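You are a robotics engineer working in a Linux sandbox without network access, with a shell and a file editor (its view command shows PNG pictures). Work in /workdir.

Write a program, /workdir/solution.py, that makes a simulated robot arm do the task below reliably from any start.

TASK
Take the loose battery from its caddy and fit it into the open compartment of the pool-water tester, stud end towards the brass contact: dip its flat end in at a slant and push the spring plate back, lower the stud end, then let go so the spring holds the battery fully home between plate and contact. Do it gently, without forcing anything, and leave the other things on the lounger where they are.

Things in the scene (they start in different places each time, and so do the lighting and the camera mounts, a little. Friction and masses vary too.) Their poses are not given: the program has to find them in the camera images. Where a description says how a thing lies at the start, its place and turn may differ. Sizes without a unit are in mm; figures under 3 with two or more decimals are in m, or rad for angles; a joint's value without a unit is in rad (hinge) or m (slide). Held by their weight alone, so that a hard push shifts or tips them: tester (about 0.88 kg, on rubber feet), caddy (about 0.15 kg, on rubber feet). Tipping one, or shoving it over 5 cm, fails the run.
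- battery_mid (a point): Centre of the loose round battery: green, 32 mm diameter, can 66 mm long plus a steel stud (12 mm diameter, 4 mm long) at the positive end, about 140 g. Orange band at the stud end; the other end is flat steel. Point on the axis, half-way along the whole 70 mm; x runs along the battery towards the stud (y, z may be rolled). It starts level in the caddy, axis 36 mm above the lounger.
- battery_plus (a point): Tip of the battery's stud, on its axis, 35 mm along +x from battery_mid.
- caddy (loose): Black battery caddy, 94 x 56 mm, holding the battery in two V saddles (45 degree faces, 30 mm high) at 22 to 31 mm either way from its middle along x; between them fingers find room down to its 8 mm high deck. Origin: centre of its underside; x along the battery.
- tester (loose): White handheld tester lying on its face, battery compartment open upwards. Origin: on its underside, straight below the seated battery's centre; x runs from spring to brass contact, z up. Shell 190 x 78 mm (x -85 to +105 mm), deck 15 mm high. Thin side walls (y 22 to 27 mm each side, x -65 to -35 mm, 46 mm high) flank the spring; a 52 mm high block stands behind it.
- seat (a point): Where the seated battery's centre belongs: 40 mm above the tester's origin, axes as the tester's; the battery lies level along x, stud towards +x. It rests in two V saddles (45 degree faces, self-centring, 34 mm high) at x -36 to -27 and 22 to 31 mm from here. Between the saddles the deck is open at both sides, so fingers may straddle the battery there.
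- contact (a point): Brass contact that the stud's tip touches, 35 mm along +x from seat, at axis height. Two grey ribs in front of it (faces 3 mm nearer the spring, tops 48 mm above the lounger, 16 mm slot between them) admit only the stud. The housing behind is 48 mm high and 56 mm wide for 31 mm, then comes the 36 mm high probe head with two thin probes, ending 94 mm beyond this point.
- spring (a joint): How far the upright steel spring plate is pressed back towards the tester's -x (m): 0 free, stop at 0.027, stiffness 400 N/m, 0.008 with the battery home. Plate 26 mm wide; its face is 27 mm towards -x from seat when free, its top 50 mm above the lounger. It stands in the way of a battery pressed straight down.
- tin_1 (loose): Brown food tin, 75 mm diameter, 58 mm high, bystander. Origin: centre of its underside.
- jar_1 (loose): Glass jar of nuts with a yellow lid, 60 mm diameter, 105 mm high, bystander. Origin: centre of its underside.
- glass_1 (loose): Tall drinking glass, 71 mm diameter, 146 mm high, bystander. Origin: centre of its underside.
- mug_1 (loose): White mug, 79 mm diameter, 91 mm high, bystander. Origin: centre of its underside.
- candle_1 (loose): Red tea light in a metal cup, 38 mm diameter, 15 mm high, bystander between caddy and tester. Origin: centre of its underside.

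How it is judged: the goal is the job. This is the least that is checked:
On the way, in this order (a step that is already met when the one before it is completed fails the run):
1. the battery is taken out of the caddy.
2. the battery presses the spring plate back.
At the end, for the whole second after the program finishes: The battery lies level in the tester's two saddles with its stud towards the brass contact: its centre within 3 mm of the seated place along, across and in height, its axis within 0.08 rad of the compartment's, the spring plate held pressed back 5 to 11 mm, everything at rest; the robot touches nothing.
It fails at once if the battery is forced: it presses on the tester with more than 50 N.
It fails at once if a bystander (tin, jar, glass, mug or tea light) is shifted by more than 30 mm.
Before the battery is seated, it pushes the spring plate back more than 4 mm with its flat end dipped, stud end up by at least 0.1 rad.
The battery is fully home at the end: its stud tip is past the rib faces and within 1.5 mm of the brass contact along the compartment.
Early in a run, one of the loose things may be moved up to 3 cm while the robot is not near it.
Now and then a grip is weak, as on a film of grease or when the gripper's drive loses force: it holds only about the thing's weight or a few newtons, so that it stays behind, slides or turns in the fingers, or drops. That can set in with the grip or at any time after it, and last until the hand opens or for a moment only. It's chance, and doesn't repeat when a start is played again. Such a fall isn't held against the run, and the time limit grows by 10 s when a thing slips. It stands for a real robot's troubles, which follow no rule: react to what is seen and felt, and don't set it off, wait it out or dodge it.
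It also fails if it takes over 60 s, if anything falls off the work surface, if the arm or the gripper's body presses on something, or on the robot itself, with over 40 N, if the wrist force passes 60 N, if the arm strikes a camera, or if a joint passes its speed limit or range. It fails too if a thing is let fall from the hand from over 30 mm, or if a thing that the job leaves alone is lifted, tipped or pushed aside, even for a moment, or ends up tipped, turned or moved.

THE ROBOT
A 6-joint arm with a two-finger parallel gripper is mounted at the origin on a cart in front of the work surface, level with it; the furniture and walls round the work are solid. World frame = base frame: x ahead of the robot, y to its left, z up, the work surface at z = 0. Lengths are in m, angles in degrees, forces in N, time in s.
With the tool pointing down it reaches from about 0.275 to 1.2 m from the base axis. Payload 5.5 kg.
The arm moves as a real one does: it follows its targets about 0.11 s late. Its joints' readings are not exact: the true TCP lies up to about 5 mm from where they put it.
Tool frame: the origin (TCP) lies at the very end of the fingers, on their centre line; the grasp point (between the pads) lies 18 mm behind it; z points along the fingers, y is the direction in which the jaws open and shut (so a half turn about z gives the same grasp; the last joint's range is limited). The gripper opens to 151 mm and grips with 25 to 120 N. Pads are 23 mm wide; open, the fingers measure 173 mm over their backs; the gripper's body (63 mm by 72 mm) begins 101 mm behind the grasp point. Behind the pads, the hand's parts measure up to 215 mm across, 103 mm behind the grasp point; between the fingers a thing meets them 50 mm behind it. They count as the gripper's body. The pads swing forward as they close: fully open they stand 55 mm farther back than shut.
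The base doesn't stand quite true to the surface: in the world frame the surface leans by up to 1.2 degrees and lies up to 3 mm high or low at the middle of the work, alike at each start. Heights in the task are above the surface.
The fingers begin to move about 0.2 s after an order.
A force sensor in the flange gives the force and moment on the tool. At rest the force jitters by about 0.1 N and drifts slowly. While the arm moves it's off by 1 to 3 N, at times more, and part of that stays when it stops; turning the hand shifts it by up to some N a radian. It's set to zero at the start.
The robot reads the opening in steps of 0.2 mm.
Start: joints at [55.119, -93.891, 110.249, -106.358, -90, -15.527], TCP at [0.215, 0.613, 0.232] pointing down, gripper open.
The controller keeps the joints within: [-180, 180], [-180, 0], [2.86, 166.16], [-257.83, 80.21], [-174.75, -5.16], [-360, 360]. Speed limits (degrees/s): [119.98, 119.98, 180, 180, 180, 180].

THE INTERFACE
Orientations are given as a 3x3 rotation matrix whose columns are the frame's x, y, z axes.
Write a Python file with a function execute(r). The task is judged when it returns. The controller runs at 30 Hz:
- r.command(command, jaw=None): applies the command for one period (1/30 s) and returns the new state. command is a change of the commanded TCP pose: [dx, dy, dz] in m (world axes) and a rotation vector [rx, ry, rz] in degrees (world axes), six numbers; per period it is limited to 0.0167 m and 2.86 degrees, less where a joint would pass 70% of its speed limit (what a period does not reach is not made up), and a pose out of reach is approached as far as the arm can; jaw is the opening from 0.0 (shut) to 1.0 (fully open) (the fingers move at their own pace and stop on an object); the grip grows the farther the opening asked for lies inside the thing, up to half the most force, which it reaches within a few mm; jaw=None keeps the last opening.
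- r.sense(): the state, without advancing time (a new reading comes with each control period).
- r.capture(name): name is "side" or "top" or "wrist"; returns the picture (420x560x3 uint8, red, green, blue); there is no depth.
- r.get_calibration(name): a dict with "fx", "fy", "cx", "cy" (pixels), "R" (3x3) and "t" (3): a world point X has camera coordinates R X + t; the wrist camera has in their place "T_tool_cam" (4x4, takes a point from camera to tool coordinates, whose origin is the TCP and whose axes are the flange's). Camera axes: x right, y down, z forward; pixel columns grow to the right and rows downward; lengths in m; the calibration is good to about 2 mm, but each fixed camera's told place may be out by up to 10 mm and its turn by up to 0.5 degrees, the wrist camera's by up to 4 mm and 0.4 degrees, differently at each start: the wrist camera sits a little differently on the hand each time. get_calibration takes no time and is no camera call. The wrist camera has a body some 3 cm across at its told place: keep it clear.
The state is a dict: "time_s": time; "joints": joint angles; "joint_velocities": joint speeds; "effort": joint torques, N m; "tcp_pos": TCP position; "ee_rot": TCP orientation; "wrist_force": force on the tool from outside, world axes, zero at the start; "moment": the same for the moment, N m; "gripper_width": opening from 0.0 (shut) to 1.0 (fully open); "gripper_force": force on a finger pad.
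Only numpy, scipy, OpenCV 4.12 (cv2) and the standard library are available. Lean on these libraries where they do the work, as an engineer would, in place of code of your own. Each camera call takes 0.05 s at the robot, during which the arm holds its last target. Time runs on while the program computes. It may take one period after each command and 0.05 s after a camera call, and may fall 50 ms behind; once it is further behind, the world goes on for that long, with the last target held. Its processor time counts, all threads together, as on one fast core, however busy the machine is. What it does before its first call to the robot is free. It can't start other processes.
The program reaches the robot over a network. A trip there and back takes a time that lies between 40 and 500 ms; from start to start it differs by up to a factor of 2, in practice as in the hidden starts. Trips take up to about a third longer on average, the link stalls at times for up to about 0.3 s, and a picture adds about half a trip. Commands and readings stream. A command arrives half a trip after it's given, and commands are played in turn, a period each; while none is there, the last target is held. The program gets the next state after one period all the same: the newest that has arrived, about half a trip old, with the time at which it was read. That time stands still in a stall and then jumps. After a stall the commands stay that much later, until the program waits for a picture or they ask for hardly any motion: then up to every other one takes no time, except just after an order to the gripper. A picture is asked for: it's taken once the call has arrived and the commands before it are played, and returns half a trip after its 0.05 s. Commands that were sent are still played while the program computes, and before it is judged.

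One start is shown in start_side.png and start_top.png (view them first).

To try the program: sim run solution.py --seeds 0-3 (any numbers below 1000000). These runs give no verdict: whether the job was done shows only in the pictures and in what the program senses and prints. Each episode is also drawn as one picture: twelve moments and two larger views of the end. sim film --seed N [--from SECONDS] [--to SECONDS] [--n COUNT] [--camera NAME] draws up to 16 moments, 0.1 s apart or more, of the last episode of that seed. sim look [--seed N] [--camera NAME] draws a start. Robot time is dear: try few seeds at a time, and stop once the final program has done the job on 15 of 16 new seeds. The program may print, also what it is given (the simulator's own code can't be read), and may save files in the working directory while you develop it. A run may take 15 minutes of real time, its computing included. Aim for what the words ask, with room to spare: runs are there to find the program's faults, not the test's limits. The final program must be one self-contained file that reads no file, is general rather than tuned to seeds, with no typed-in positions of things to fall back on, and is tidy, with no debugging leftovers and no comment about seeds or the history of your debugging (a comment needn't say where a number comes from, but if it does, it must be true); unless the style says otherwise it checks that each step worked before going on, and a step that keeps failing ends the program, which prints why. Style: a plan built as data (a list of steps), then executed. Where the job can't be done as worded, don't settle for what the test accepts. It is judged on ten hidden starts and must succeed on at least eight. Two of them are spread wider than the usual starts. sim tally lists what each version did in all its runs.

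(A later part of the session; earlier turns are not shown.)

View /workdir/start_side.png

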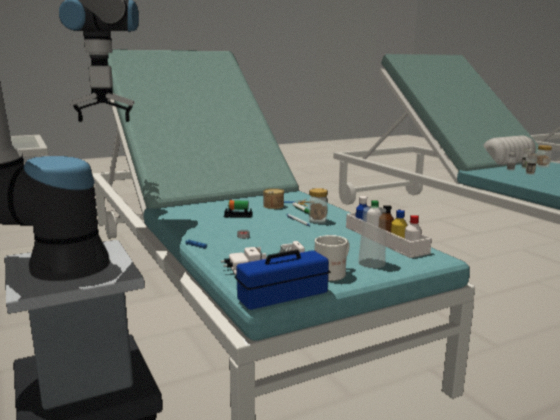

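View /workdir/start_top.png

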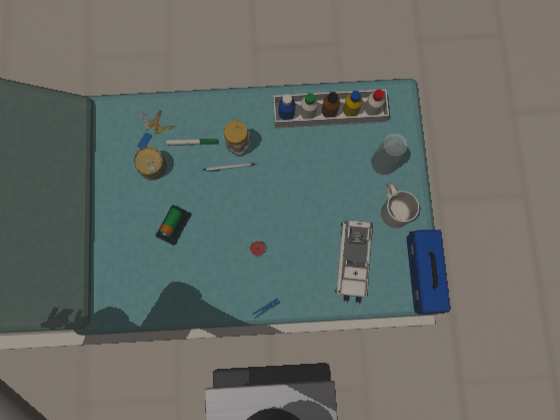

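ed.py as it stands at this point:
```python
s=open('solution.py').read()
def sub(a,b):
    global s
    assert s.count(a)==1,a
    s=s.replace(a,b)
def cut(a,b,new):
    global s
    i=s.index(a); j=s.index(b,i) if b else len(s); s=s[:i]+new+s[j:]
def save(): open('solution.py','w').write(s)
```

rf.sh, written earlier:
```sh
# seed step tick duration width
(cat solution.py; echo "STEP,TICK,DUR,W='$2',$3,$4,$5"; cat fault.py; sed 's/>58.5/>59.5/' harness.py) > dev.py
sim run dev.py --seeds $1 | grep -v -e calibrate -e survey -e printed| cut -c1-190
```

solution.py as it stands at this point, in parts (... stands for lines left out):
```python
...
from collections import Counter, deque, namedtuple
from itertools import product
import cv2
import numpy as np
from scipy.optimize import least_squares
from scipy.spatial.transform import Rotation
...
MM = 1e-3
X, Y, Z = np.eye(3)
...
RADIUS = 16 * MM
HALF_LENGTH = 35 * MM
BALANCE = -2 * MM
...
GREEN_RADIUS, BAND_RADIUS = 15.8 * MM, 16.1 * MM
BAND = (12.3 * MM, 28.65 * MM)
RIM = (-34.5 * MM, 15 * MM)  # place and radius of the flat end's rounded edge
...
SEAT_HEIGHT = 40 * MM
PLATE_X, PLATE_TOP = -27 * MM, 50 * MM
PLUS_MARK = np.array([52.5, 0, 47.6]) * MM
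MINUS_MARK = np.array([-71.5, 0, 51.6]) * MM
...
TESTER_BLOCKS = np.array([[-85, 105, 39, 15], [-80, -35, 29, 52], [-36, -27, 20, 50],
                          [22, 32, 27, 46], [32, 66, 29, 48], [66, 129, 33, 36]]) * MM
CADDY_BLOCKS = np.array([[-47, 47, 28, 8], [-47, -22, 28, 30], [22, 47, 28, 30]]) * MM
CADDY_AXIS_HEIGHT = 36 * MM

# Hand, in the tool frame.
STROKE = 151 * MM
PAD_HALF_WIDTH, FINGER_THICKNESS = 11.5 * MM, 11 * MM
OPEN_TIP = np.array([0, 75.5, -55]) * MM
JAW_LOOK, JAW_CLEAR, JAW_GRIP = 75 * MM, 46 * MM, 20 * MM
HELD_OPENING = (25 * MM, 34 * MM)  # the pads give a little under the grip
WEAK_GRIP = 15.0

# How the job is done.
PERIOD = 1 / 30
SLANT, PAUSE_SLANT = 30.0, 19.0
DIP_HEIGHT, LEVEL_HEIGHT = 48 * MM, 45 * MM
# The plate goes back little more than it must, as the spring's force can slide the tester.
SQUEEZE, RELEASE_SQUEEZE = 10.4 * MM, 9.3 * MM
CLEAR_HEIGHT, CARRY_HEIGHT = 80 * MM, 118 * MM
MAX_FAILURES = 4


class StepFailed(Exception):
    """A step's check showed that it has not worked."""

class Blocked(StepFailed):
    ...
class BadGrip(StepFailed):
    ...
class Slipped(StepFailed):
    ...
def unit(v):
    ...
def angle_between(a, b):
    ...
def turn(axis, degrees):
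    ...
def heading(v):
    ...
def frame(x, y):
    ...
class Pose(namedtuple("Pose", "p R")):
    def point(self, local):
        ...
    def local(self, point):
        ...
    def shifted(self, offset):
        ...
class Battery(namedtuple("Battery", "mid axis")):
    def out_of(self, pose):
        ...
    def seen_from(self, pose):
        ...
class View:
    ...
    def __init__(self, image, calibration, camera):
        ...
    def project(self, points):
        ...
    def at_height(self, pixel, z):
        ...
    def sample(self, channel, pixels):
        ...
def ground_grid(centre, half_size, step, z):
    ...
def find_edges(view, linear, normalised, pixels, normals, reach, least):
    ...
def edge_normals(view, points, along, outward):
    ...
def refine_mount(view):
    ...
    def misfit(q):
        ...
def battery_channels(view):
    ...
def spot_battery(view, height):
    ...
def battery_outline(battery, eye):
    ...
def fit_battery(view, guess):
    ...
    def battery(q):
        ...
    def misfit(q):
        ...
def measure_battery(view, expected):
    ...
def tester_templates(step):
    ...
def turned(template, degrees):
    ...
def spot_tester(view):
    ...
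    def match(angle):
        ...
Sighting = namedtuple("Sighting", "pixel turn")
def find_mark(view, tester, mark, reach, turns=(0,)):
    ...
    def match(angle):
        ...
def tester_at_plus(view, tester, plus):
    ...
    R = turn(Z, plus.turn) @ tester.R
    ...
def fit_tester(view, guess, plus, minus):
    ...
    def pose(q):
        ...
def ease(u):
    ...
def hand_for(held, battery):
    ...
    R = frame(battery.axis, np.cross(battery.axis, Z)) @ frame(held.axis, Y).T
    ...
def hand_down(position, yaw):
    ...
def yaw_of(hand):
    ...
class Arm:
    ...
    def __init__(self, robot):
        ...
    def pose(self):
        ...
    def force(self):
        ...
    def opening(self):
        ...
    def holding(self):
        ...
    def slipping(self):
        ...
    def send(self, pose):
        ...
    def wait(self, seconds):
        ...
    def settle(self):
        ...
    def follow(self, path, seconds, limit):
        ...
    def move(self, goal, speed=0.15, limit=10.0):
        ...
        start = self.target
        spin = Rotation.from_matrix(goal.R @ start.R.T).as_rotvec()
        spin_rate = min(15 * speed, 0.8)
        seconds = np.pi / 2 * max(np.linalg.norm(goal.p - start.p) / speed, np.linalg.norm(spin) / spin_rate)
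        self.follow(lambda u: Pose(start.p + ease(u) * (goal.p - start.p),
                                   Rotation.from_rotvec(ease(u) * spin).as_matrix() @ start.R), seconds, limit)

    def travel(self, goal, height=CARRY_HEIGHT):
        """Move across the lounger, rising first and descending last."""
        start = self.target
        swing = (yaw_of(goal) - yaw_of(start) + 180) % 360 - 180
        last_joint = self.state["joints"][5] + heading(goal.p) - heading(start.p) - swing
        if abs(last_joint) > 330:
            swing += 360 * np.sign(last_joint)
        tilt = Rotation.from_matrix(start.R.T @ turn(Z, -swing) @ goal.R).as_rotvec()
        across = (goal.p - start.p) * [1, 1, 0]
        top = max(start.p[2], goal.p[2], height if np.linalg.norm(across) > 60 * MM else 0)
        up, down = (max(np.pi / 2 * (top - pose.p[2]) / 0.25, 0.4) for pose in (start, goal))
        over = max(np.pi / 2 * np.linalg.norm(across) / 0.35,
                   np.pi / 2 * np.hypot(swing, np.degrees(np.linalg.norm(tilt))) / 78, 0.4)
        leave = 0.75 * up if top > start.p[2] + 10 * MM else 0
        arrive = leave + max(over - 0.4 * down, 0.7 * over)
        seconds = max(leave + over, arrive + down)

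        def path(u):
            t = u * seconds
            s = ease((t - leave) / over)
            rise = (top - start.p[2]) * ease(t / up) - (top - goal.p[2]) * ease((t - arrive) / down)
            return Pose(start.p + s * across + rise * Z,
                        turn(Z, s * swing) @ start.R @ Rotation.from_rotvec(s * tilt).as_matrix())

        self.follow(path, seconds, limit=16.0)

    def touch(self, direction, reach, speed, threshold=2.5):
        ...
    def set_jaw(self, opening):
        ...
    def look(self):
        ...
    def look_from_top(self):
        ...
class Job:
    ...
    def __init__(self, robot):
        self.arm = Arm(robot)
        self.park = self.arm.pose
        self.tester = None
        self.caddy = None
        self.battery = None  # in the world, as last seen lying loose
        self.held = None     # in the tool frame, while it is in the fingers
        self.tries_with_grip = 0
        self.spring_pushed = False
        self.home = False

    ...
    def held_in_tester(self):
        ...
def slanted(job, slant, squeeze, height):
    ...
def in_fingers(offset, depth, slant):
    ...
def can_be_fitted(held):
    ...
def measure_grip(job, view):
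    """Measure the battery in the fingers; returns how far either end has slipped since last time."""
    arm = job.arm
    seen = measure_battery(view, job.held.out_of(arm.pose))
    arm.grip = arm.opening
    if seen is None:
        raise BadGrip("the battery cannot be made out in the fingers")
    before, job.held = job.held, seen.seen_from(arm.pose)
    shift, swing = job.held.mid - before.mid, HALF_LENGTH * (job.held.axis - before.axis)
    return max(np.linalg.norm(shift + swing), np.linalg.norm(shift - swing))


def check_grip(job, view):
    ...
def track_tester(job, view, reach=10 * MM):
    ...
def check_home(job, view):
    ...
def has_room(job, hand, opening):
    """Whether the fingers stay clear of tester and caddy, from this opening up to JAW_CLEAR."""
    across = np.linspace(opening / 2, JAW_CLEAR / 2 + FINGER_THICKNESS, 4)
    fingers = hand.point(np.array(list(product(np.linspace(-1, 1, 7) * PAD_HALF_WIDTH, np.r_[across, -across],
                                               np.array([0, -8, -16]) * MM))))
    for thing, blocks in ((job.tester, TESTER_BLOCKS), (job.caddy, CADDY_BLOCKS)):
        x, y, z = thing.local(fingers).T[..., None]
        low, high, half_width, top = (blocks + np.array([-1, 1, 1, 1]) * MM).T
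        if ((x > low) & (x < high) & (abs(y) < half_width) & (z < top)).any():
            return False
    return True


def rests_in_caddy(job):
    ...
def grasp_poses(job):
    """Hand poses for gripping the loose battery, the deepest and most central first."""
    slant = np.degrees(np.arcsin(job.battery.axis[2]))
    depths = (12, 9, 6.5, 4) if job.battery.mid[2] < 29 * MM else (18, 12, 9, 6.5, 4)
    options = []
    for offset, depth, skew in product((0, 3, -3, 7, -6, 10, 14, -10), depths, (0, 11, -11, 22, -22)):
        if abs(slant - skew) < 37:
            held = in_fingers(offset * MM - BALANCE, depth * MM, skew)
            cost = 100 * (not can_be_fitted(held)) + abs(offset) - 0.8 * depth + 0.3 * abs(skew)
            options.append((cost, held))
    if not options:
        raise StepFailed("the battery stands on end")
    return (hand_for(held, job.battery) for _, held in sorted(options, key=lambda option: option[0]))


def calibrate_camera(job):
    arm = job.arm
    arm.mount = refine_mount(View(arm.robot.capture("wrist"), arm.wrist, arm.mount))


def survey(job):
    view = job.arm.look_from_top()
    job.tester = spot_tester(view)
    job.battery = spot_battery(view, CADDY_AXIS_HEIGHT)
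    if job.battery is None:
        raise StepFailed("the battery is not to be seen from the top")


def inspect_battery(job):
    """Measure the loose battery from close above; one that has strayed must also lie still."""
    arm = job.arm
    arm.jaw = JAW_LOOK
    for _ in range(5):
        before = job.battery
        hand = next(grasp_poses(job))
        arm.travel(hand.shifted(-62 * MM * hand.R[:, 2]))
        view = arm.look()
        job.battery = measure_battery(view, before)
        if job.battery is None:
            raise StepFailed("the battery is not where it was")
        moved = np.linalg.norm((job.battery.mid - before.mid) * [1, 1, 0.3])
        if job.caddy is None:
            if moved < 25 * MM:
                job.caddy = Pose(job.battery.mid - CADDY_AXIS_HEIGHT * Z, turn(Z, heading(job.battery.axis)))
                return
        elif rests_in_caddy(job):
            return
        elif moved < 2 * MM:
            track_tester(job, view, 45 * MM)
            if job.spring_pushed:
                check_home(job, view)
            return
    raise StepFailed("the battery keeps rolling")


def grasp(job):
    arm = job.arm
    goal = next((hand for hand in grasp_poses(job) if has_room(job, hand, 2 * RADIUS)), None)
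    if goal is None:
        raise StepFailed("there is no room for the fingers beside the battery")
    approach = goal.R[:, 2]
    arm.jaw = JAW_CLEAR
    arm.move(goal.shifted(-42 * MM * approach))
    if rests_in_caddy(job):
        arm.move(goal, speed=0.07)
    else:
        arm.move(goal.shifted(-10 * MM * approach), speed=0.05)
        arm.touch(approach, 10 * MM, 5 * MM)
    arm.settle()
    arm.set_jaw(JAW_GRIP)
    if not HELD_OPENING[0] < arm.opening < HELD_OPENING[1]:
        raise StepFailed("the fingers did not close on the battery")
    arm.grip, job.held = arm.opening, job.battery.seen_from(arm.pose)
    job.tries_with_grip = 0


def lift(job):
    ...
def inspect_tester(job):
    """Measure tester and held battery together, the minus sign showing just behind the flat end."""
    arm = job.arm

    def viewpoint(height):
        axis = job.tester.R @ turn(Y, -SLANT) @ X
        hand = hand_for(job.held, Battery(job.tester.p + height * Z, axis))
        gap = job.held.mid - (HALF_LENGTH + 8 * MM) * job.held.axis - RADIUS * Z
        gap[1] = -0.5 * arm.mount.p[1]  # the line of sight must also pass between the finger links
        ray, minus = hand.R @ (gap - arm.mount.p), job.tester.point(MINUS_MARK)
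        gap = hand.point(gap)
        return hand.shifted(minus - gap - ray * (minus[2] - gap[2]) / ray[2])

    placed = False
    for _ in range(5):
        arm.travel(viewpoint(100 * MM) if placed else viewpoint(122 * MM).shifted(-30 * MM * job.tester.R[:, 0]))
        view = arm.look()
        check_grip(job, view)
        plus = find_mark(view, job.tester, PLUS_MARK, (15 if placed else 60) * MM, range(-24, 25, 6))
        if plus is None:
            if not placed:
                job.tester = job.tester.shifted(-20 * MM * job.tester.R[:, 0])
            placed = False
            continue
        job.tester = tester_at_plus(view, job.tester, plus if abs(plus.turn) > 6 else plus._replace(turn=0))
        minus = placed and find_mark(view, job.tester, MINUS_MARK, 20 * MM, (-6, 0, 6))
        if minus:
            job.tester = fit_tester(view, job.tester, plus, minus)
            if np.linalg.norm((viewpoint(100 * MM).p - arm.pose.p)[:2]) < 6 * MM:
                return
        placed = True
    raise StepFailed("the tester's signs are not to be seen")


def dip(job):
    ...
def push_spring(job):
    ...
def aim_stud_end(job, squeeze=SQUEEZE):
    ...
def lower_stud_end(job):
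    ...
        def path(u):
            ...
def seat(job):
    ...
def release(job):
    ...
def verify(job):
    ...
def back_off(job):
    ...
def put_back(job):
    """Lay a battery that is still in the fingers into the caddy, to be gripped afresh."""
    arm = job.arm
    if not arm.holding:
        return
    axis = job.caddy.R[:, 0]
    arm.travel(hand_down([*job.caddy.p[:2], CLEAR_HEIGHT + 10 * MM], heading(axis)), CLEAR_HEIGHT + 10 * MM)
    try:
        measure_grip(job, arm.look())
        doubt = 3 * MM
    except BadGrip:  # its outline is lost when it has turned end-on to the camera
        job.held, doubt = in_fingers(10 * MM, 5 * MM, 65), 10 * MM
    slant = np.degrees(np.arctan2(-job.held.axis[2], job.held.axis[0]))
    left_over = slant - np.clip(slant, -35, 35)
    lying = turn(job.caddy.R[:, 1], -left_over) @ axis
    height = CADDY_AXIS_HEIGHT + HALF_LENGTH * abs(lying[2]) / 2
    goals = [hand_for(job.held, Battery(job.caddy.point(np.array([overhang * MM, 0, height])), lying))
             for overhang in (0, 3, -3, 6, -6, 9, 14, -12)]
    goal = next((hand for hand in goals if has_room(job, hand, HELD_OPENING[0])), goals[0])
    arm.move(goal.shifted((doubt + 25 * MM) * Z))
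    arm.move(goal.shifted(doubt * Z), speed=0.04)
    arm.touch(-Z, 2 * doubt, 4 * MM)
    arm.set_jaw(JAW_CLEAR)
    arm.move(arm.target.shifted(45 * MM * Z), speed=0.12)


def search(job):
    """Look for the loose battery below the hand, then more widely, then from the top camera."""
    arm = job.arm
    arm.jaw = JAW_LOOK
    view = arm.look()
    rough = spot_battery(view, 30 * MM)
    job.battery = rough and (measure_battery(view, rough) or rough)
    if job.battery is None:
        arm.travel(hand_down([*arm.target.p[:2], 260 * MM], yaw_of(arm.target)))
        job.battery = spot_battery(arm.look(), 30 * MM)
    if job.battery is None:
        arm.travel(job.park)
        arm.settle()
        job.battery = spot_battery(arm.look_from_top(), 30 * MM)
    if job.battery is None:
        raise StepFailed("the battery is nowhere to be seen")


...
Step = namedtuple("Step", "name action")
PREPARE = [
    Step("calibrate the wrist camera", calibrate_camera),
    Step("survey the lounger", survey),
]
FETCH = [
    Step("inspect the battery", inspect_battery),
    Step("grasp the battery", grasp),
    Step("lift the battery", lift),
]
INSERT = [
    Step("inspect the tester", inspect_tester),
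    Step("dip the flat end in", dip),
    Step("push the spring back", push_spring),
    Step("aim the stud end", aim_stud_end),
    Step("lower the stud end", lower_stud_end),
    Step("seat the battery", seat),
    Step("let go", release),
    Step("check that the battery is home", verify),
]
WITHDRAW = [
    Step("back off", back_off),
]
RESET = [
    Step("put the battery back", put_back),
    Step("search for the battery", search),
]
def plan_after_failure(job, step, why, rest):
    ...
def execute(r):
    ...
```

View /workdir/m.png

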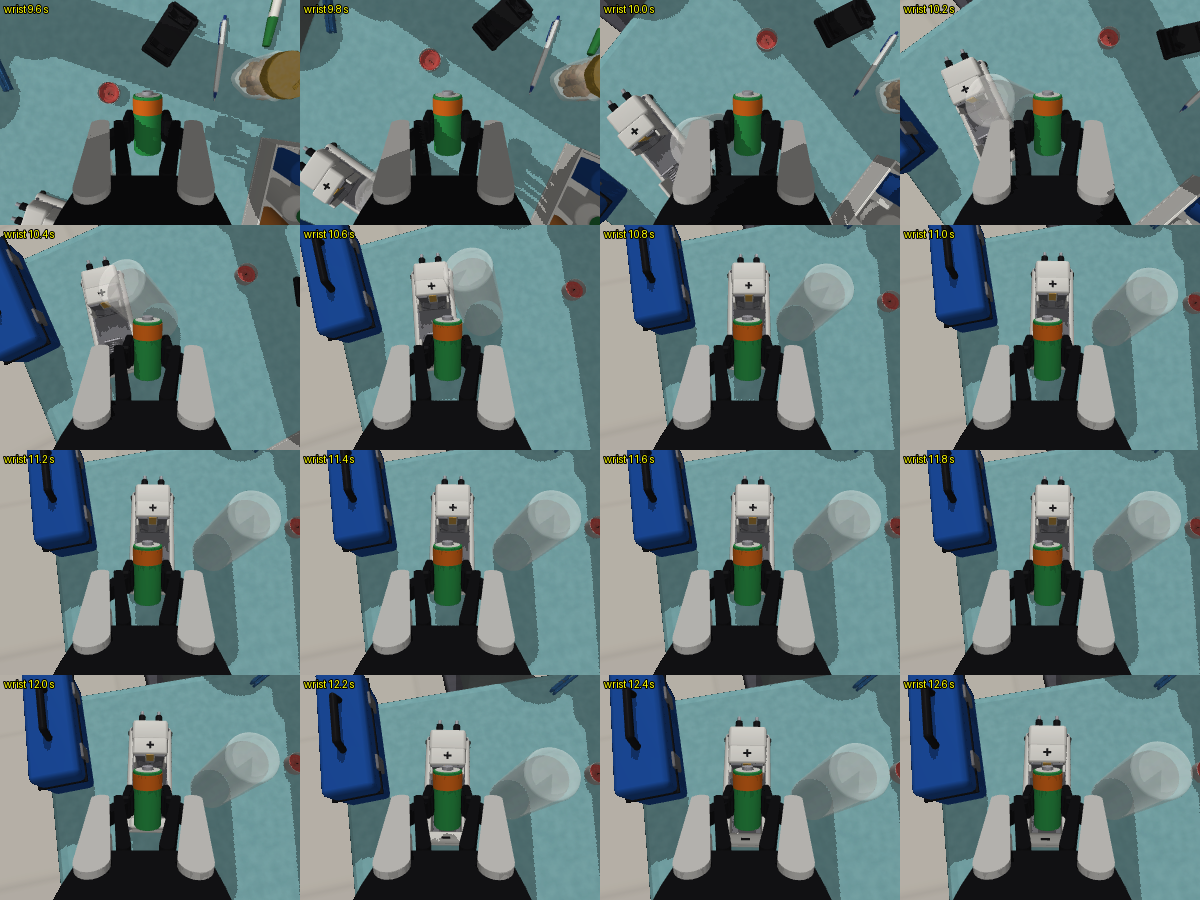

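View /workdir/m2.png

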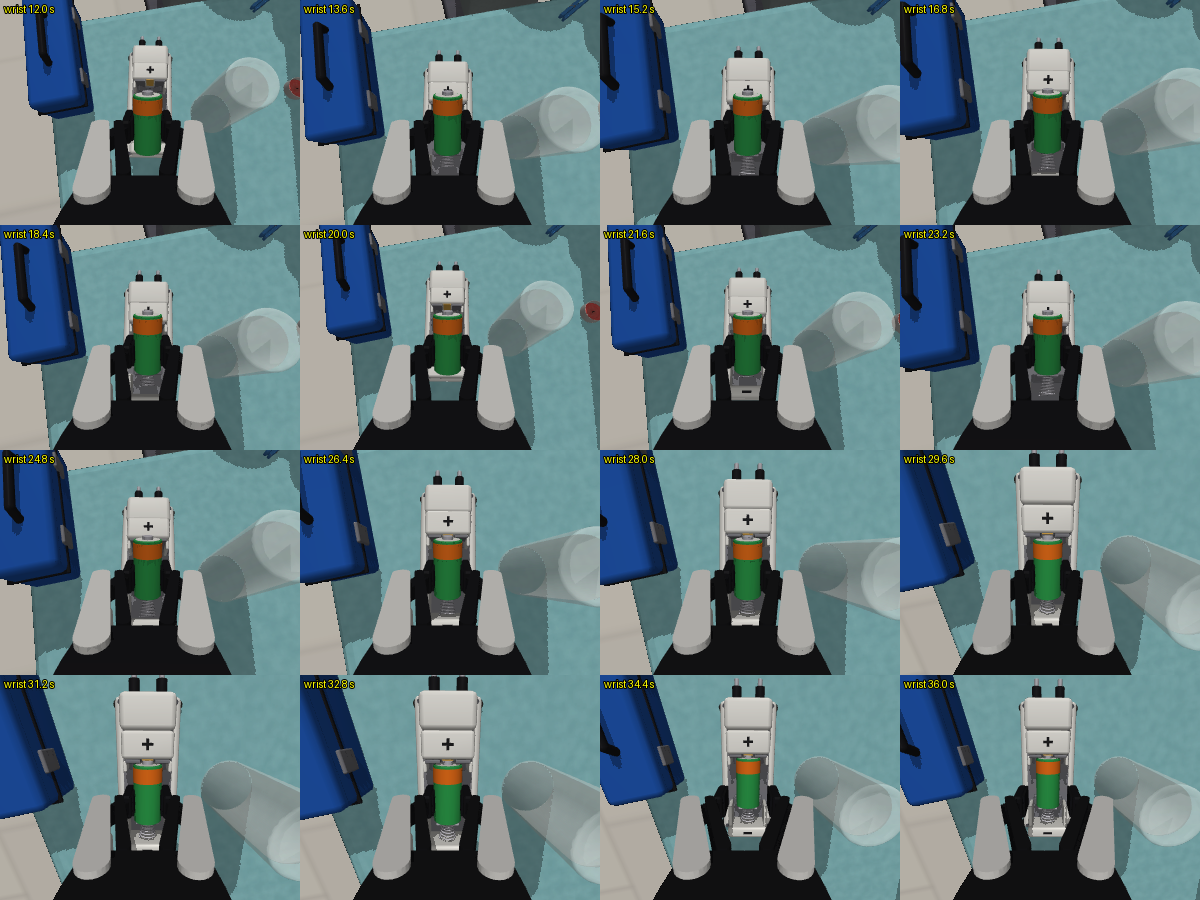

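```bash
cd /workdir; python3 - <<'E'
from ed import *
sub("CLEAR_HEIGHT, CARRY_HEIGHT = 80 * MM, 118 * MM","# Fingertip heights: clear of the tester, and with the battery clear of the tall glass.\nCLEAR_HEIGHT, CARRY_HEIGHT = 80 * MM, 180 * MM")
sub("JAW_LOOK, JAW_CLEAR, JAW_GRIP = 75 * MM, 46 * MM, 20 * MM","JAW_CLEAR, JAW_GRIP = 46 * MM, 20 * MM")
sub("def travel(self, goal, height=CARRY_HEIGHT):","def travel(self, goal):")
sub("        top = max(start.p[2], goal.p[2], height if np.linalg.norm(across) > 60 * MM else 0)\n","        sweeping = np.linalg.norm(across) > 75 * MM or abs(swing) > 45\n        top = max(start.p[2], goal.p[2], CARRY_HEIGHT if sweeping else 0)\n")
sub("leave = 0.75 * up","leave = 0.8 * up"); sub("over - 0.4 * down","over - 0.3 * down")
sub('''def inspect_battery(job):''','''def approach_battery(job):
    """Sight the battery from high up, so that the hand comes down squarely over it."""
    arm = job.arm
    arm.jaw = JAW_CLEAR
    if job.caddy and np.linalg.norm((job.battery.mid - arm.target.p)[:2]) < 60 * MM:
        return
    arm.travel(hand_down([*job.battery.mid[:2], CARRY_HEIGHT], heading(job.battery.axis)))
    job.battery = spot_battery(arm.look(), job.battery.mid[2])
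    if job.battery is None:
        raise StepFailed("the battery is not where it was")


def inspect_battery(job):''')
sub('''    arm = job.arm
    arm.jaw = JAW_LOOK
    for _''','''    arm = job.arm
    for _''')
sub("    arm.jaw = JAW_LOOK\n","")
sub("    arm.jaw = JAW_CLEAR\n    arm.move(goal.shifted(-42","    arm.move(goal.shifted(-42")
sub("if moved < 25 * MM:","if moved < 12 * MM:")
sub('''FETCH = [
''','''FETCH = [
    Step("approach the battery", approach_battery),
''')
sub("heading(axis)), CLEAR_HEIGHT + 10 * MM)","heading(axis)))")
sub('''        arm.travel(viewpoint(100 * MM) if placed else viewpoint(122 * MM).shifted(-30 * MM * job.tester.R[:, 0]))
''','''        arm.travel(viewpoint(100 * MM) if placed else
                   viewpoint(CARRY_HEIGHT + 15 * MM).shifted(-20 * MM * job.tester.R[:, 0]))
''')
save()
E
python3 -m pyflakes solution.py; cat solution.py harness.py > dev.py; sim run dev.py --seeds 205,114,129 | grep -v -e calib -e surv | cut -c1-175; bash rf.sh 8 inspect_tester 45 12 36 | cut -c1-110; sim tally | tail -2
```

```text
seed 205: ran (29.55 s, 0.15 s of it while the program computed)
  peaks (forces smoothed over 0.04 s; joint_speed as a share of its limit): {'wrist_N': 10.53, 'joint_speed': 0.57}
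  printed:
      4.6 approach_battery inT [ -16.2 -398.8   36. ] [-55.8   0. ] F [0.2 0.2 0.3] T [ 522. -291.    0.] 168.0
      6.2 inspect_battery  inT [ -16.1 -400.1   36.9] [-55.7   0.2] F [-0.1  0.2  0.3] T [ 522. -291.    0.] 168.0
      8.3 grasp            held [  1.9  -0.2 -17.6] [0. 0.] w 29.0 g 60 inT [ -15.8 -400.    36.5] [-55.7   0.2] F [3.7 0.8 9.4] T [ 522. -291.    0.] 168.0
      9.5 lift             held [  2.3  -0.  -17.6] [0.  0.1] w 29.0 g 61 inT [ -16.1 -400.4   66.5] [-55.7   0.1] F [ 0.2  0.3 -1.2] T [ 522. -291.    0.] 168.0
     14.5 inspect_tester   held [  2.2  -0.1 -17.3] [0.  0.4] w 29.0 g 61 inT [-24.4  -1.9  99.1] [ 0.4 28.9] F [ 0.6 -1.9 -1.3] T [ 512.3 -279.7    1.7] 167.6
     16.5 dip              held [  2.2  -0.1 -17.3] [0.  0.4] w 29.0 g 61 inT [ 8.5 -0.  65.5] [ 0.  28.6] F [ 0.4 -1.7 -1.6] T [ 512.3 -279.7    1.7] 167.6
     18.3 push_spring      held [  2.2  -0.1 -17.3] [0.  0.4] w 29.0 g 61 inT [-5.9  0.  65.5] [ 0.  28.6] F [ 4.5 -1.3  0. ] T [ 512.3 -279.7    1.7] 167.6
     20.3 aim_stud_end     held [  2.2  -0.1 -17.2] [0.1 0.5] w 29.0 g 61 inT [-3.8  0.3 59.3] [-0.  18.5] F [ 4.4 -1.4  1. ] T [ 512.  -279.4    1.7] 167.6
     24.0 lower_stud_end   held [  2.2  -0.1 -17.1] [0.  0.6] w 29.0 g 61 inT [-2.3 -0.1 44.9] [ 0.  -0.1] F [ 5.1 -1.9 -0.3] T [ 511.8 -279.4    1.7] 167.6
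     26.4 seat             held [  2.2  -0.1 -17.1] [0.  0.6] w 29.0 g 61 inT [-1.3 -0.  40.5] [0. 0.] F [ 6.  -0.9  5.6] T [ 511.8 -279.4    1.5] 167.6
     27.6 release          inT [-1.   0.2 40. ] [-0.  0.] F [ 1.4 -2.   0.1] T [ 511.8 -279.4    1.5] 167.6
     28.2 verify           inT [-0.1 -0.1 39.8] [-0.2 -0.5] F [ 0.9 -1.7  0.1] T [ 511.7 -279.5    1.5] 167.6
    The battery is home.
    d/r_8522.pkl
seed 114: ran (35.99 s, 0.28 s of it while the program computed)
  peaks (forces smoothed over 0.04 s; joint_speed as a share of its limit): {'wrist_N': 10.8, 'joint_speed': 0.45}
  printed:
      6.0 approach_battery inT [125.8 579.3  36. ] [-32.1   0. ] F [ 2.2 -4.1  0.1] T [591. 279.   0.] -172.0
      7.6 inspect_battery  inT [126.  578.2  36.8] [-32.6  -0.6] F [ 2.1 -4.   0.1] T [591. 279.   0.] -172.0
      9.7 grasp            held [  2.3   0.  -17.6] [ 0. -0.] w 29.2 g 60 inT [126.3 578.   36.4] [-32.6  -0.6] F [ 3.1 -6.7  7.7] T [591. 279.   0.] -172.0
     10.9 lift             held [  2.3  -0.  -18.3] [-0.1 -0.3] w 29.0 g 61 inT [126.3 578.   67.1] [-32.5  -0.3] F [ 2.5 -3.9 -2.2] T [591. 279.   0.] -172.0
     19.0 inspect_tester   held [  1.8  -0.  -17.4] [0.1 0.3] w 29.0 g 61 inT [-24.2  -0.1 100. ] [-0.1 28.6] F [ 3.4 -4.  -1.3] T [628.2 267.1   0. ] -171.9
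     21.0 dip              held [  1.8  -0.  -17.4] [0.1 0.3] w 29.0 g 61 inT [ 8.5  0.  65.5] [ 0.  28.6] F [ 3.2 -4.8 -1.9] T [628.2 267.1   0. ] -171.9
     22.7 push_spring      held [  1.8  -0.  -17.4] [0.1 0.3] w 29.0 g 61 inT [-5.9 -0.  65.5] [ 0.  28.6] F [ 6.8 -3.9  0. ] T [628.2 267.1   0. ] -171.9
     24.7 aim_stud_end     held [  2.   -0.  -17.9] [0.  0.2] w 29.0 g 61 inT [-3.5  0.4 59.9] [ 0.  18.7] F [ 7.2 -4.1  0.9] T [628.1 267.4   0. ] -171.9
     29.1 lower_stud_end   held [  2.3  -0.  -18.3] [-0.  0.] w 29.0 g 61 inT [-1.5  0.1 45.5] [0.  0.2] F [ 8.  -4.  -1.3] T [628.4 267.5   0. ] -171.9
     32.7 seat             held [  2.3  -0.  -18.3] [-0.  0.] w 29.0 g 62 inT [-0.8 -0.  40.6] [0. 0.] F [10.3 -2.9  6.5] T [628.4 267.5  -0.2] -171.9
     33.9 release          inT [-0.4  0.1 40. ] [-0.  0.] F [ 4.1 -4.1 -0.8] T [628.4 267.5  -0.2] -171.9
     34.6 verify           inT [ 0.1  0.2 39.8] [-0.2 -0.3] F [ 3.8 -3.9 -0.6] T [628.3 267.5  -0.2] -171.9
    The battery is home.
    d/r_72ec.pkl
seed 129: ran (28.94 s, 0.12 s of it while the program computed)
  peaks (forces smoothed over 0.04 s; joint_speed as a share of its limit): {'wrist_N': 10.67, 'joint_speed': 0.44}
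  printed:
      5.4 approach_battery inT [113.7 373.4  36. ] [-49.4   0. ] F [-3.1 -2.4  0.2] T [510. 123.   0.] -164.0
      6.8 inspect_battery  inT [113.6 372.7  34.8] [-49.5  -1.8] F [-3.2 -2.6  0. ] T [510. 123.   0.] -164.0
      8.9 grasp            held [  2.3  -0.  -17.7] [ 0. -0.] w 29.4 g 59 inT [113.8 372.5  34.5] [-49.5  -1.8] F [-1.7 -5.5  9.2] T [510. 123.   0.] -164.0
     10.0 lift             held [  3.2  -0.  -19.6] [ 0.  -0.6] w 29.2 g 60 inT [114.2 371.6  66.4] [-49.5  -1.2] F [-3.  -2.  -1.5] T [510. 123.   0.] -164.0
     14.7 inspect_tester   held [  3.2  -0.  -19.7] [ 0.  -0.8] w 29.2 g 61 inT [-24.4  -1.7 100.9] [ 0.2 28.6] F [-1.3 -5.6 -2.1] T [499.2 129.4  -0.6] -164.3
     16.6 dip              held [  3.2  -0.  -19.7] [ 0.  -0.8] w 29.2 g 61 inT [ 8.5 -0.  65.5] [ 0.  28.6] F [-1.1 -5.6 -2.8] T [499.2 129.4  -0.6] -164.3
     18.3 push_spring      held [  3.2  -0.  -19.7] [ 0.  -0.8] w 29.2 g 60 inT [-5.9 -0.  65.5] [ 0.  28.6] F [ 2.7 -4.6 -0.8] T [499.2 129.4  -0.6] -164.3
     20.1 aim_stud_end     held [  2.9  -0.1 -19. ] [-0.  -0.2] w 29.2 g 61 inT [-4.1  0.4 58.7] [ 0.1 18.2] F [ 2.  -5.1  1. ] T [498.7 129.7  -0.6] -164.3
     23.8 lower_stud_end   held [  3.   -0.  -19.3] [ 0.  -0.3] w 29.2 g 61 inT [-2.2 -0.1 45.3] [-0.1  0. ] F [ 1.  -5.5 -0.6] T [498.5 129.5  -0.6] -164.3
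     26.0 seat             held [  3.   -0.  -19.3] [ 0.  -0.3] w 29.2 g 61 inT [-1.3 -0.  40.6] [ 0. -0.] F [ 2.  -3.4  4.3] T [498.5 129.5  -0.6] -164.3
     27.1 release          inT [-1.   0.2 40. ] [-0.  0.] F [-2.4 -4.5  0. ] T [498.5 129.5  -0.6] -164.3
     27.6 verify           inT [-0.1  0.3 40.5] [-0.3 -0.3] F [-2.9 -5.5 -0.4] T [498.8 129.5  -0.6] -164.3
    The battery is home.
    d/r_8b06.pkl
seed 114 drawn, picture: /workdir/pics/film_75_114.png
seed 129 drawn, picture: /workdir/pics/film_75_129.png
seed 205 drawn, picture: /workdir/pics/film_75_205.png
3 run
seed 8: ran (23.86 s, 0.52 s of it while the program computed)
  peaks (forces smoothed over 0.04 s; joint_speed as a share of its limit): {'wrist_N': 10.81, 'joint_speed': 
      4.2 approach_battery inT [ -87.3 -356.9   36. ] [-36.1   0. ] F [-8.9  0.5 -0. ] T [ 525. -192.    0.] -
      5.8 inspect_battery  inT [ -86.2 -357.7   35.9] [-35.9  -0.2] F [-9.3  0.5  0.3] T [ 525. -192.    0.] -
      8.0 grasp            held [  2.3  -0.1 -17.6] [ 0. -0.] w 29.2 g 60 inT [ -86.  -357.8   35.5] [-35.9  -
      9.2 lift             held [  2.1  -0.1 -17. ] [-0.   0.5] w 29.0 g 61 inT [ -86.1 -357.7   64.8] [-35.9 
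     11.9 inspect_tester   inT [ -86.2 -357.7   35.9] [-35.9  -0.2] F [-12.4  -2.   -3.6] T [ 525. -192.    0.
    11.9 s: could not inspect the tester: the battery has left the fingers
     12.8 back_off         inT [ -86.2 -357.7   35.9] [-35.9  -0.2] F [-11.9  -2.6  -3.6] T [ 525. -192.    0.
     12.8 put_back         inT [ -86.2 -357.7   35.9] [-35.9  -0.2] F [-11.9  -2.6  -3.6] T [ 525. -192.    0.
     13.2 search           inT [-12.9 -54.1  13.4] [-0.2  0.8] F [-12.   -2.5  -3.6] T [ 525. -192.    0.] -16
     13.2 approach_battery inT [-12.9 -54.1  13.4] [-0.2  0.8] F [-12.   -2.5  -3.6] T [ 525. -192.    0.] -16
     15.1 inspect_battery  inT [  7.4 -54.9  15.1] [-0.5 -0.4] F [-11.6  -3.1  -0.2] T [ 545.3 -188.5   -0. ] 
     15.1 grasp            inT [  7.4 -54.9  15.1] [-0.5 -0.4] F [-11.6  -3.1  -0.2] T [ 545.3 -188.5   -0. ] 
    15.1 s: could not grasp the battery: there is no room for the fingers beside the battery
     15.6 back_off         inT [  7.4 -54.9  15.1] [-0.5 -0.4] F [-11.7  -3.2  -0.9] T [ 545.3 -188.5   -0. ] 
     15.6 put_back         inT [  7.4 -54.9  15.1] [-0.5 -0.4] F [-11.7  -3.2  -0.9] T [ 545.3 -188.5   -0. ] 
     16.2 search           inT [  7.3 -54.7  14.4] [-0.4 -0.4] F [-11.9  -3.1  -0.3] T [ 545.3 -188.5   -0. ] 
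     16.2 approach_battery inT [  7.3 -54.7  14.4] [-0.4 -0.4] F [-11.9  -3.1  -0.3] T [ 545.3 -188.5   -0. ] 
     17.6 inspect_battery  inT [  7.4 -54.7  15.3] [-0.5 -0.5] F [-11.4  -3.1   0.2] T [ 545.3 -188.4   -0. ] 
     17.6 grasp            inT [  7.4 -54.7  15.3] [-0.5 -0.5] F [-11.4  -3.1   0.2] T [ 545.3 -188.4   -0. ] 
    17.6 s: could not grasp the battery: there is no room for the fingers beside the battery
     18.0 back_off         inT [  7.4 -54.7  15.3] [-0.5 -0.5] F [-11.6  -3.   -0.7] T [ 545.3 -188.4   -0. ] 
     18.0 put_back         inT [  7.4 -54.7  15.3] [-0.5 -0.5] F [-11.6  -3.   -0.7] T [ 545.3 -188.4   -0. ] 
     18.6 search           inT [  7.6 -54.7  15.5] [-0.5 -0.2] F [-12.   -3.   -0.4] T [ 545.3 -188.4   -0. ] 
     18.6 approach_battery inT [  7.6 -54.7  15.5] [-0.5 -0.2] F [-12.   -3.   -0.4] T [ 545.3 -188.4   -0. ] 
     20.0 inspect_battery  inT [  7.5 -54.7  15.5] [-0.4 -0.3] F [-11.3  -3.5   0.2] T [ 545.3 -188.3   -0. ] 
     20.0 grasp            inT [  7.5 -54.7  15.5] [-0.4 -0.3] F [-11.3  -3.5   0.2] T [ 545.3 -188.3   -0. ] 
    20.0 s: could not grasp the battery: there is no room for the fingers beside the battery
     20.4 back_off         inT [  7.5 -54.7  15.5] [-0.4 -0.3] F [-11.2  -2.5  -0.4] T [ 545.3 -188.3   -0. ] 
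     20.4 put_back         inT [  7.5 -54.7  15.5] [-0.4 -0.3] F [-11.2  -2.5  -0.4] T [ 545.3 -188.3   -0. ] 
     21.1 search           inT [  7.6 -54.6  15.6] [-0.5 -0.2] F [-11.5  -3.4  -0.3] T [ 545.3 -188.3   -0. ] 
     21.1 approach_battery inT [  7.6 -54.6  15.6] [-0.5 -0.2] F [-11.5  -3.4  -0.3] T [ 545.3 -188.3   -0. ] 
     22.4 inspect_battery  inT [  7.3 -54.7  15. ] [-0.5 -0.6] F [-11.3  -2.9   0.2] T [ 545.3 -188.4   -0. ] 
     22.4 grasp            inT [  7.3 -54.7  15. ] [-0.5 -0.6] F [-11.3  -2.9   0.2] T [ 545.3 -188.4   -0. ] 
    22.4 s: could not grasp the battery: there is no room for the fingers beside the battery
    Giving up: this step keeps failing.
    d/r_39e9.pkl
seed 8 drawn, picture: /workdir/pics/film_76_8.png
1 run
version 25, dev.py: 1 runs, on seeds 8; peak wrist force 11 N, highest fall 123 mm, largest shift of a thing to be left alone 0 mm
The program as it stands hasn't run.
```

```bash
cd /workdir; python3 - <<'E'
from ed import *
sub("(12, 9, 6.5, 4) if","(12, 9, 6.5, 4, 2, 1, 0, -1) if")
sub("np.array([0, -8, -16]) * MM","np.array([0, -8, -16]) * MM - GRIP_SETBACK")
sub("HELD_OPENING = (","GRIP_SETBACK, CLEAR_SETBACK = 1.4 * MM, 3.5 * MM  # of the tips behind the TCP, gripping and at JAW_CLEAR\nHELD_OPENING = (")
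sub('''        arm.touch(approach, 10 * MM, 5 * MM)
''','''        if arm.touch(approach, 10 * MM, 5 * MM):  # leave room for the pads to swing forward
            arm.move(arm.target.shifted((GRIP_SETBACK - CLEAR_SETBACK) * approach), limit=None)
''')
save()
E
python3 -m pyflakes solution.py; awk 'length>120' solution.py; bash rf.sh 8 inspect_tester 45 12 36 | cut -c1-130; sim tally | tail -3
```

```text
seed 8: ran (60.96 s, 0.49 s of it while the program computed)
  peaks (forces smoothed over 0.04 s; joint_speed as a share of its limit): {'wrist_N': 19.84, 'joint_speed': 0.5}
      4.2 approach_battery inT [ -87.2 -356.9   36. ] [-35.9   0. ] F [-9.   0.5  0.2] T [ 525. -192.    0.] -168.0
      5.8 inspect_battery  inT [ -86.4 -357.6   35.4] [-35.9  -0.6] F [-9.2  0.4  0.1] T [ 525. -192.    0.] -168.0
      8.0 grasp            held [  2.3  -0.1 -17.7] [ 0. -0.] w 29.2 g 60 inT [ -86.2 -357.7   35.1] [-35.9  -0.5] F [-5.   0.9  9
      9.2 lift             held [  2.4  -0.1 -17.6] [-0.   0.1] w 29.0 g 61 inT [ -86.  -357.8   65.1] [-35.9  -0.7] F [-9.3  0.4 
     11.8 inspect_tester   inT [ -86.4 -357.6   35.4] [-35.9  -0.6] F [-12.3  -2.4  -3.5] T [ 525. -192.    0.] -168.0
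    11.8 s: could not inspect the tester: the battery has left the fingers
     12.7 back_off         inT [ -86.4 -357.6   35.4] [-35.9  -0.6] F [-11.9  -2.6  -3.5] T [ 525. -192.    0.] -168.0
     12.7 put_back         inT [ -86.4 -357.6   35.4] [-35.9  -0.6] F [-11.9  -2.6  -3.5] T [ 525. -192.    0.] -168.0
     13.1 search           inT [-12.9 -54.2  13.1] [0.  0.8] F [-12.1  -2.5  -3.5] T [ 525. -192.    0.] -168.0
     13.1 approach_battery inT [-12.9 -54.2  13.1] [0.  0.8] F [-12.1  -2.5  -3.5] T [ 525. -192.    0.] -168.0
     15.3 inspect_battery  inT [  7.5 -54.9  15.6] [-0.6 -0. ] F [-11.6  -3.1   0.1] T [ 545.2 -188.5   -0. ] -168.0
     20.1 grasp            held [2.5 0.4 0.7] [ 0.  -0.1] w 27.2 g 60 inT [  8.  -55.3  14.9] [-0.6  0. ] F [-7.9 -7.  15.5] T [ 5
     21.4 lift             held [ 1.7 -0.   1.3] [0.2 0.6] w 26.8 g 61 inT [  7.2 -54.8  44.2] [-0.7 -0.7] F [-11.5  -2.8  -1.6] T
    21.4 s: could not lift the battery: the battery sits badly in the fingers
     22.2 back_off         held [ 1.7 -0.   1.3] [0.2 0.6] w 26.8 g 61 inT [  7.2 -54.8  78.7] [-0.7 -0.7] F [-11.2  -2.6  -1.4] T
     29.5 put_back         inT [  7.5 -54.9  15.6] [-0.6 -0. ] F [-8.8  1.  -1.1] T [ 545.2 -188.5   -0. ] -168.0
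     30.1 search           inT [ -65.8 -358.6   35.4] [-35.8  -0.6] F [-9.1  0.7 -0.6] T [ 545.2 -188.5   -0. ] -168.0
     30.1 approach_battery inT [ -65.8 -358.6   35.4] [-35.8  -0.6] F [-9.1  0.7 -0.6] T [ 545.2 -188.5   -0. ] -168.0
     31.3 inspect_battery  inT [ -65.7 -358.7   35.7] [-35.8  -0.4] F [-9.1  0.7 -0.3] T [ 545.2 -188.5   -0. ] -168.0
     33.5 grasp            held [  2.3  -0.1 -17.6] [ 0. -0.] w 29.2 g 60 inT [ -65.4 -358.8   35.3] [-35.8  -0.4] F [-4.9  0.5  9
     34.8 lift             held [  2.4  -0.  -17.4] [-0.1  0.2] w 29.0 g 61 inT [ -65.4 -358.9   65. ] [-35.8  -0.6] F [-9.1  0.4 
     39.3 inspect_tester   held [  2.4   0.  -17.9] [-0.2  0.2] w 30.1 g 35 inT [-24.1  -2.   99.9] [ 0.5 29.2] F [-12.   -3.3  -4
     41.3 dip              held [  2.4   0.  -17.9] [-0.2  0.2] w 30.1 g 35 inT [ 8.5 -0.  65.5] [ 0.  28.6] F [-12.   -3.1  -5.4]
     43.1 push_spring      held [  2.4   0.  -17.9] [-0.2  0.2] w 30.1 g 34 inT [-5.9  0.  65.5] [ 0.  28.6] F [-9.3 -2.2 -3.7] T 
     44.2 aim_stud_end     held [  2.4   0.  -17.9] [-0.2  0.2] w 28.3 g 66 inT [-5.1 -0.  63.6] [ 0.  25.7] F [-10.7  -3.   -3.2]
    44.2 s: could not aim the stud end: the battery slips
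     45.0 back_off         held [  2.4   0.  -17.9] [-0.2  0.2] w 28.3 g 66 inT [-5.1 -0.  95.3] [ 0.  25.7] F [-12.   -3.1  -4.3]
     49.4 inspect_tester   held [  8.3  -0.  -12.2] [-0.   2.8] w 28.3 g 66 inT [-27.   -1.4 101. ] [ 0.1 28.9] F [-11.8  -3.3  -5
     51.5 dip              held [  8.3  -0.  -12.2] [-0.   2.8] w 28.3 g 66 inT [ 8.5 -0.  65.5] [ 0.  28.6] F [-11.9  -2.7  -4.9]
     53.3 push_spring      held [  8.3  -0.  -12.2] [-0.   2.8] w 28.3 g 66 inT [-5.9 -0.  65.5] [ 0.  28.6] F [-8.3 -2.5 -4.1] T 
     55.2 aim_stud_end     held [  8.3  -0.  -12. ] [0.  2.9] w 28.3 g 66 inT [-3.8  0.3 59.2] [-0.1 18.5] F [-8.2 -2.2 -1.4] T [ 
     58.9 lower_stud_end   held [  8.5  -0.1 -12.4] [0.1 2.6] w 28.3 g 66 inT [-2.1  0.  45.4] [-0.1  0.3] F [-8.  -2.7 -0.7] T [ 
     59.5 seat             held [  8.5  -0.1 -12.4] [0.1 2.6] w 28.3 g 66 inT [-1.3  0.  43.5] [0. 0.] F [-8.  -2.8 -0.6] T [ 545.
    HARNESS STOP
    d/r_39e9.pkl
seed 8 drawn, picture: /workdir/pics/film_77_8.png
1 run
version 25, dev.py: 1 runs, on seeds 8; peak wrist force 11 N, highest fall 123 mm, largest shift of a thing to be left alone 0 mm
version 26, dev.py: 1 runs, on seeds 8; peak wrist force 20 N, highest fall 148 mm, largest shift of a thing to be left alone 0 mm
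The program as it stands hasn't run.
```

```bash
cd /workdir; python3 - <<'E'
from ed import *
sub("    placed = False\n    for","    placed = job.tester_measured\n    for")
sub("[:2]) < 6 * MM:\n                return","[:2]) < 6 * MM:\n                job.tester_measured = True\n                return")
sub("        self.spring_pushed = False\n","        self.tester_measured = False\n        self.spring_pushed = False\n")
save()
E
python3 -m pyflakes solution.py; for r in 300-307 308-315; do sim run solution.py --seeds $r | grep -v -e printed -e drawn | sed 's/(forces smoothed.*limit)//'; sim tally solution.py | tail -1; done; python3 -c "
import cv2,numpy as np,glob,os
F=[max(glob.glob(f'pics/film_*_{s}.png'),key=os.path.getmtime) for s in range(300,316)]
I=[cv2.imread(f) for f in F]
W=[cv2.resize(i[700:1060,210:390],None,fx=1.4,fy=1.4) for i in I]
cv2.imwrite('m.png',np.vstack([np.hstack(W[:8]),np.hstack(W[8:])]))"
```

View /workdir/m.png

```text
seed 300: ran (30.78 s)
  peaks : {'wrist_N': 17.5, 'joint_speed': 0.57}
    The battery is home.
seed 301: ran (29.52 s, 0.1 s of it while the program computed)
  peaks : {'wrist_N': 9.63, 'joint_speed': 0.39}
    The battery is home.
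seed 302: ran (31.67 s, 0.11 s of it while the program computed)
  peaks : {'wrist_N': 9.54, 'joint_speed': 0.53}
    The battery is home.
seed 303: ran (30.56 s, 0.12 s of it while the program computed)
  peaks : {'wrist_N': 12.52, 'joint_speed': 0.6}
    The battery is home.
seed 304: ran (30.82 s)
  peaks : {'wrist_N': 15.17, 'joint_speed': 0.53}
    The battery is home.
seed 305: ran (30.57 s, 0.07 s of it while the program computed)
  peaks : {'wrist_N': 12.14, 'joint_speed': 0.5}
    The battery is home.
seed 306: ran (33.6 s, 0.1 s of it while the program computed)
  peaks : {'wrist_N': 16.52, 'joint_speed': 0.41}
    The battery is home.
seed 307: ran (29.65 s, 0.07 s of it while the program computed)
  peaks : {'wrist_N': 14.96, 'joint_speed': 0.59}
    The battery is home.
8 run
version 27, solution.py as it stands: 8 runs, on seeds 300-307; peak wrist force 18 N, highest fall 0 mm, largest shift of a thing to be left alone 0 mm
seed 308: ran (30.81 s, 0.12 s of it while the program computed)
  peaks : {'wrist_N': 11.0, 'joint_speed': 0.66}
    The battery is home.
seed 309: ran (27.27 s)
  peaks : {'wrist_N': 12.39, 'joint_speed': 0.57}
    The battery is home.
seed 310: ran (34.28 s, 0.1 s of it while the program computed)
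  peaks : {'wrist_N': 13.58, 'joint_speed': 0.64}
    17.3 s: could not aim the stud end: the battery slips
    The battery is home.
seed 311: ran (28.36 s, 0.12 s of it while the program computed)
  peaks : {'wrist_N': 10.83, 'joint_speed': 0.49}
    The battery is home.
seed 312: ran (30.07 s, 0.12 s of it while the program computed)
  peaks : {'wrist_N': 13.17, 'joint_speed': 0.63}
    The battery is home.
seed 313: ran (29.6 s, 0.05 s of it while the program computed)
  peaks : {'wrist_N': 11.13, 'joint_speed': 0.56}
    The battery is home.
seed 314: ran (31.01 s, 0.06 s of it while the program computed)
  peaks : {'wrist_N': 10.12, 'joint_speed': 0.39}
    The battery is home.
seed 315: ran (52.19 s, 0.06 s of it while the program computed)
  peaks : {'wrist_N': 12.36, 'joint_speed': 0.62}
    21.0 s: could not aim the stud end: the spring pushes the battery through the fingers
    The battery is home.
8 run
version 27, solution.py as it stands: 16 runs, on seeds 300-315; peak wrist force 18 N, highest fall 0 mm, largest shift of a thing to be left alone 0 mm
```

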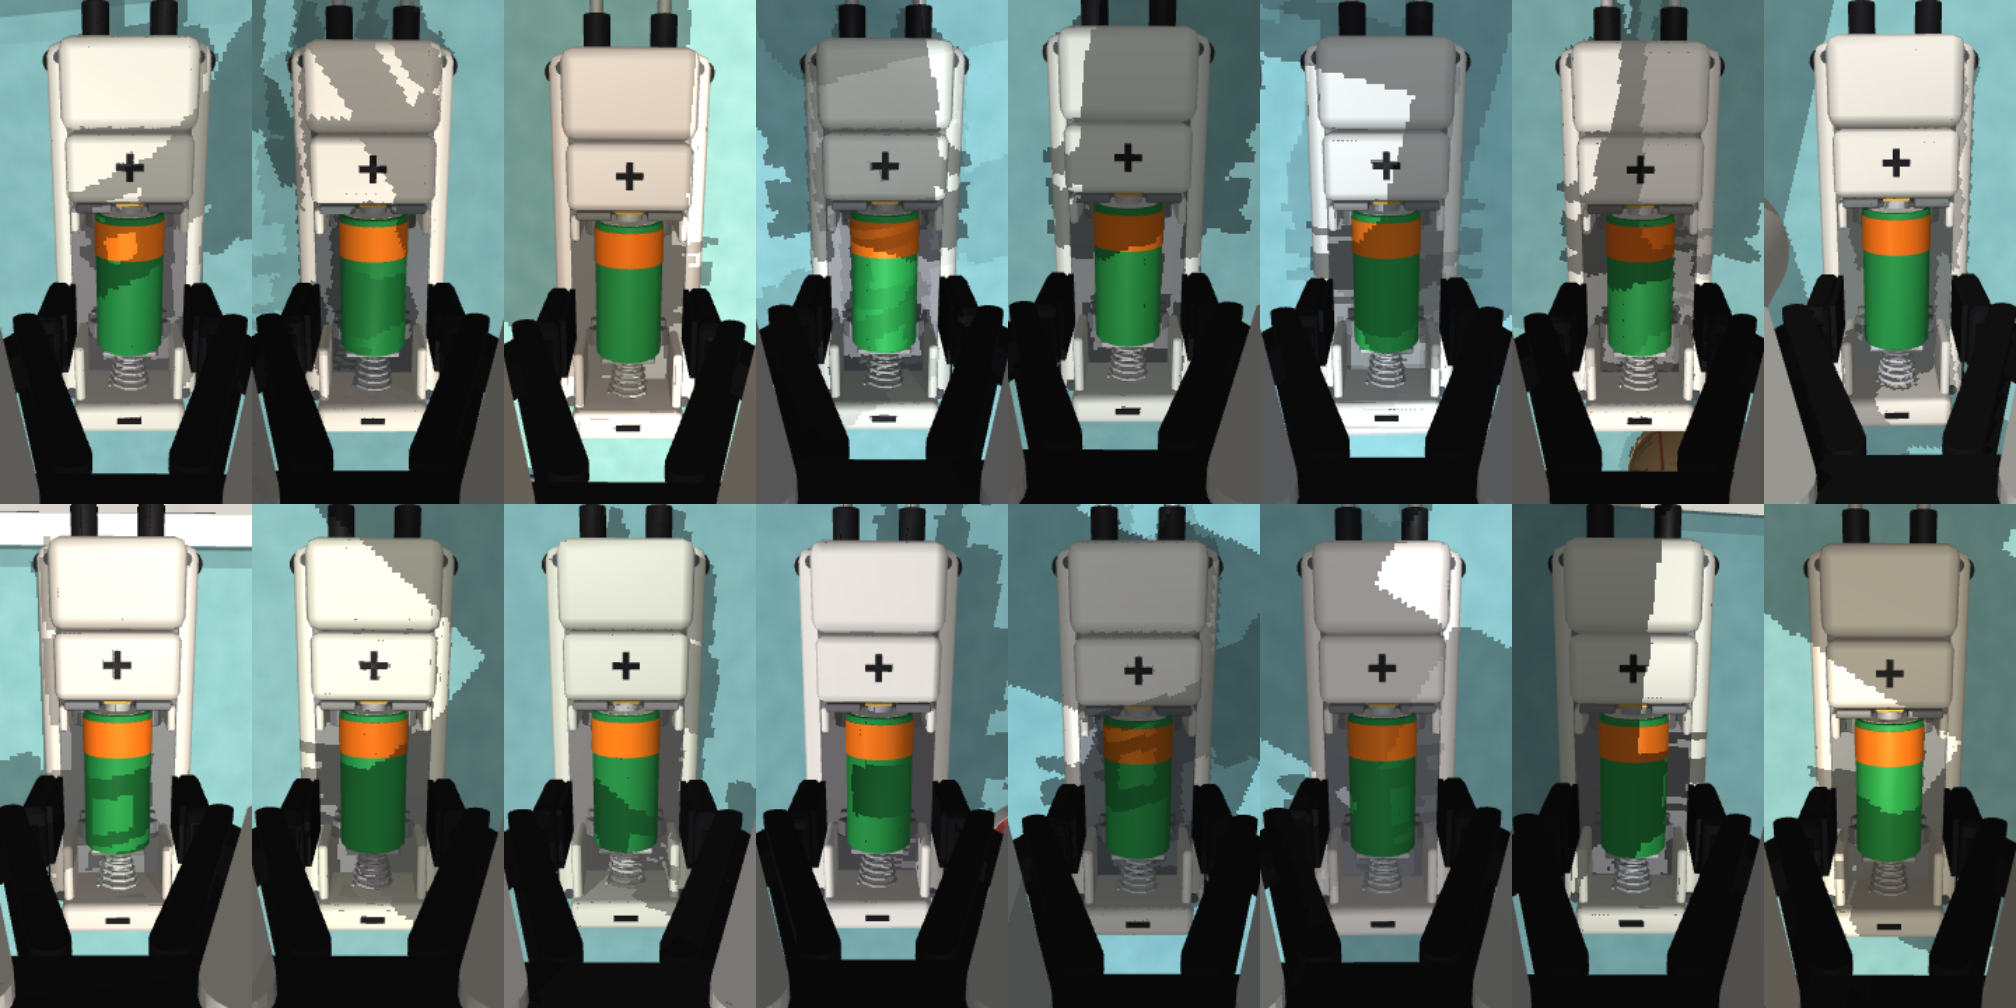

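```bash
cd /workdir; rm -rf L d __pycache__ e[0-2].py t[1-6].py p1.py ed.py dev.py harness.py fault.py rf.sh post*.py lg.py pics.py m.png m2.png; ls; grep -n -i -E 'seed|debug|open\(|pickle' solution.py; sim tally solution.py | tail -1
```

```text
pics
solution.py
start_side.png
start_top.png
version 27, solution.py as it stands: 16 runs, on seeds 300-315; peak wrist force 18 N, highest fall 0 mm, largest shift of a thing to be left alone 0 mm
```

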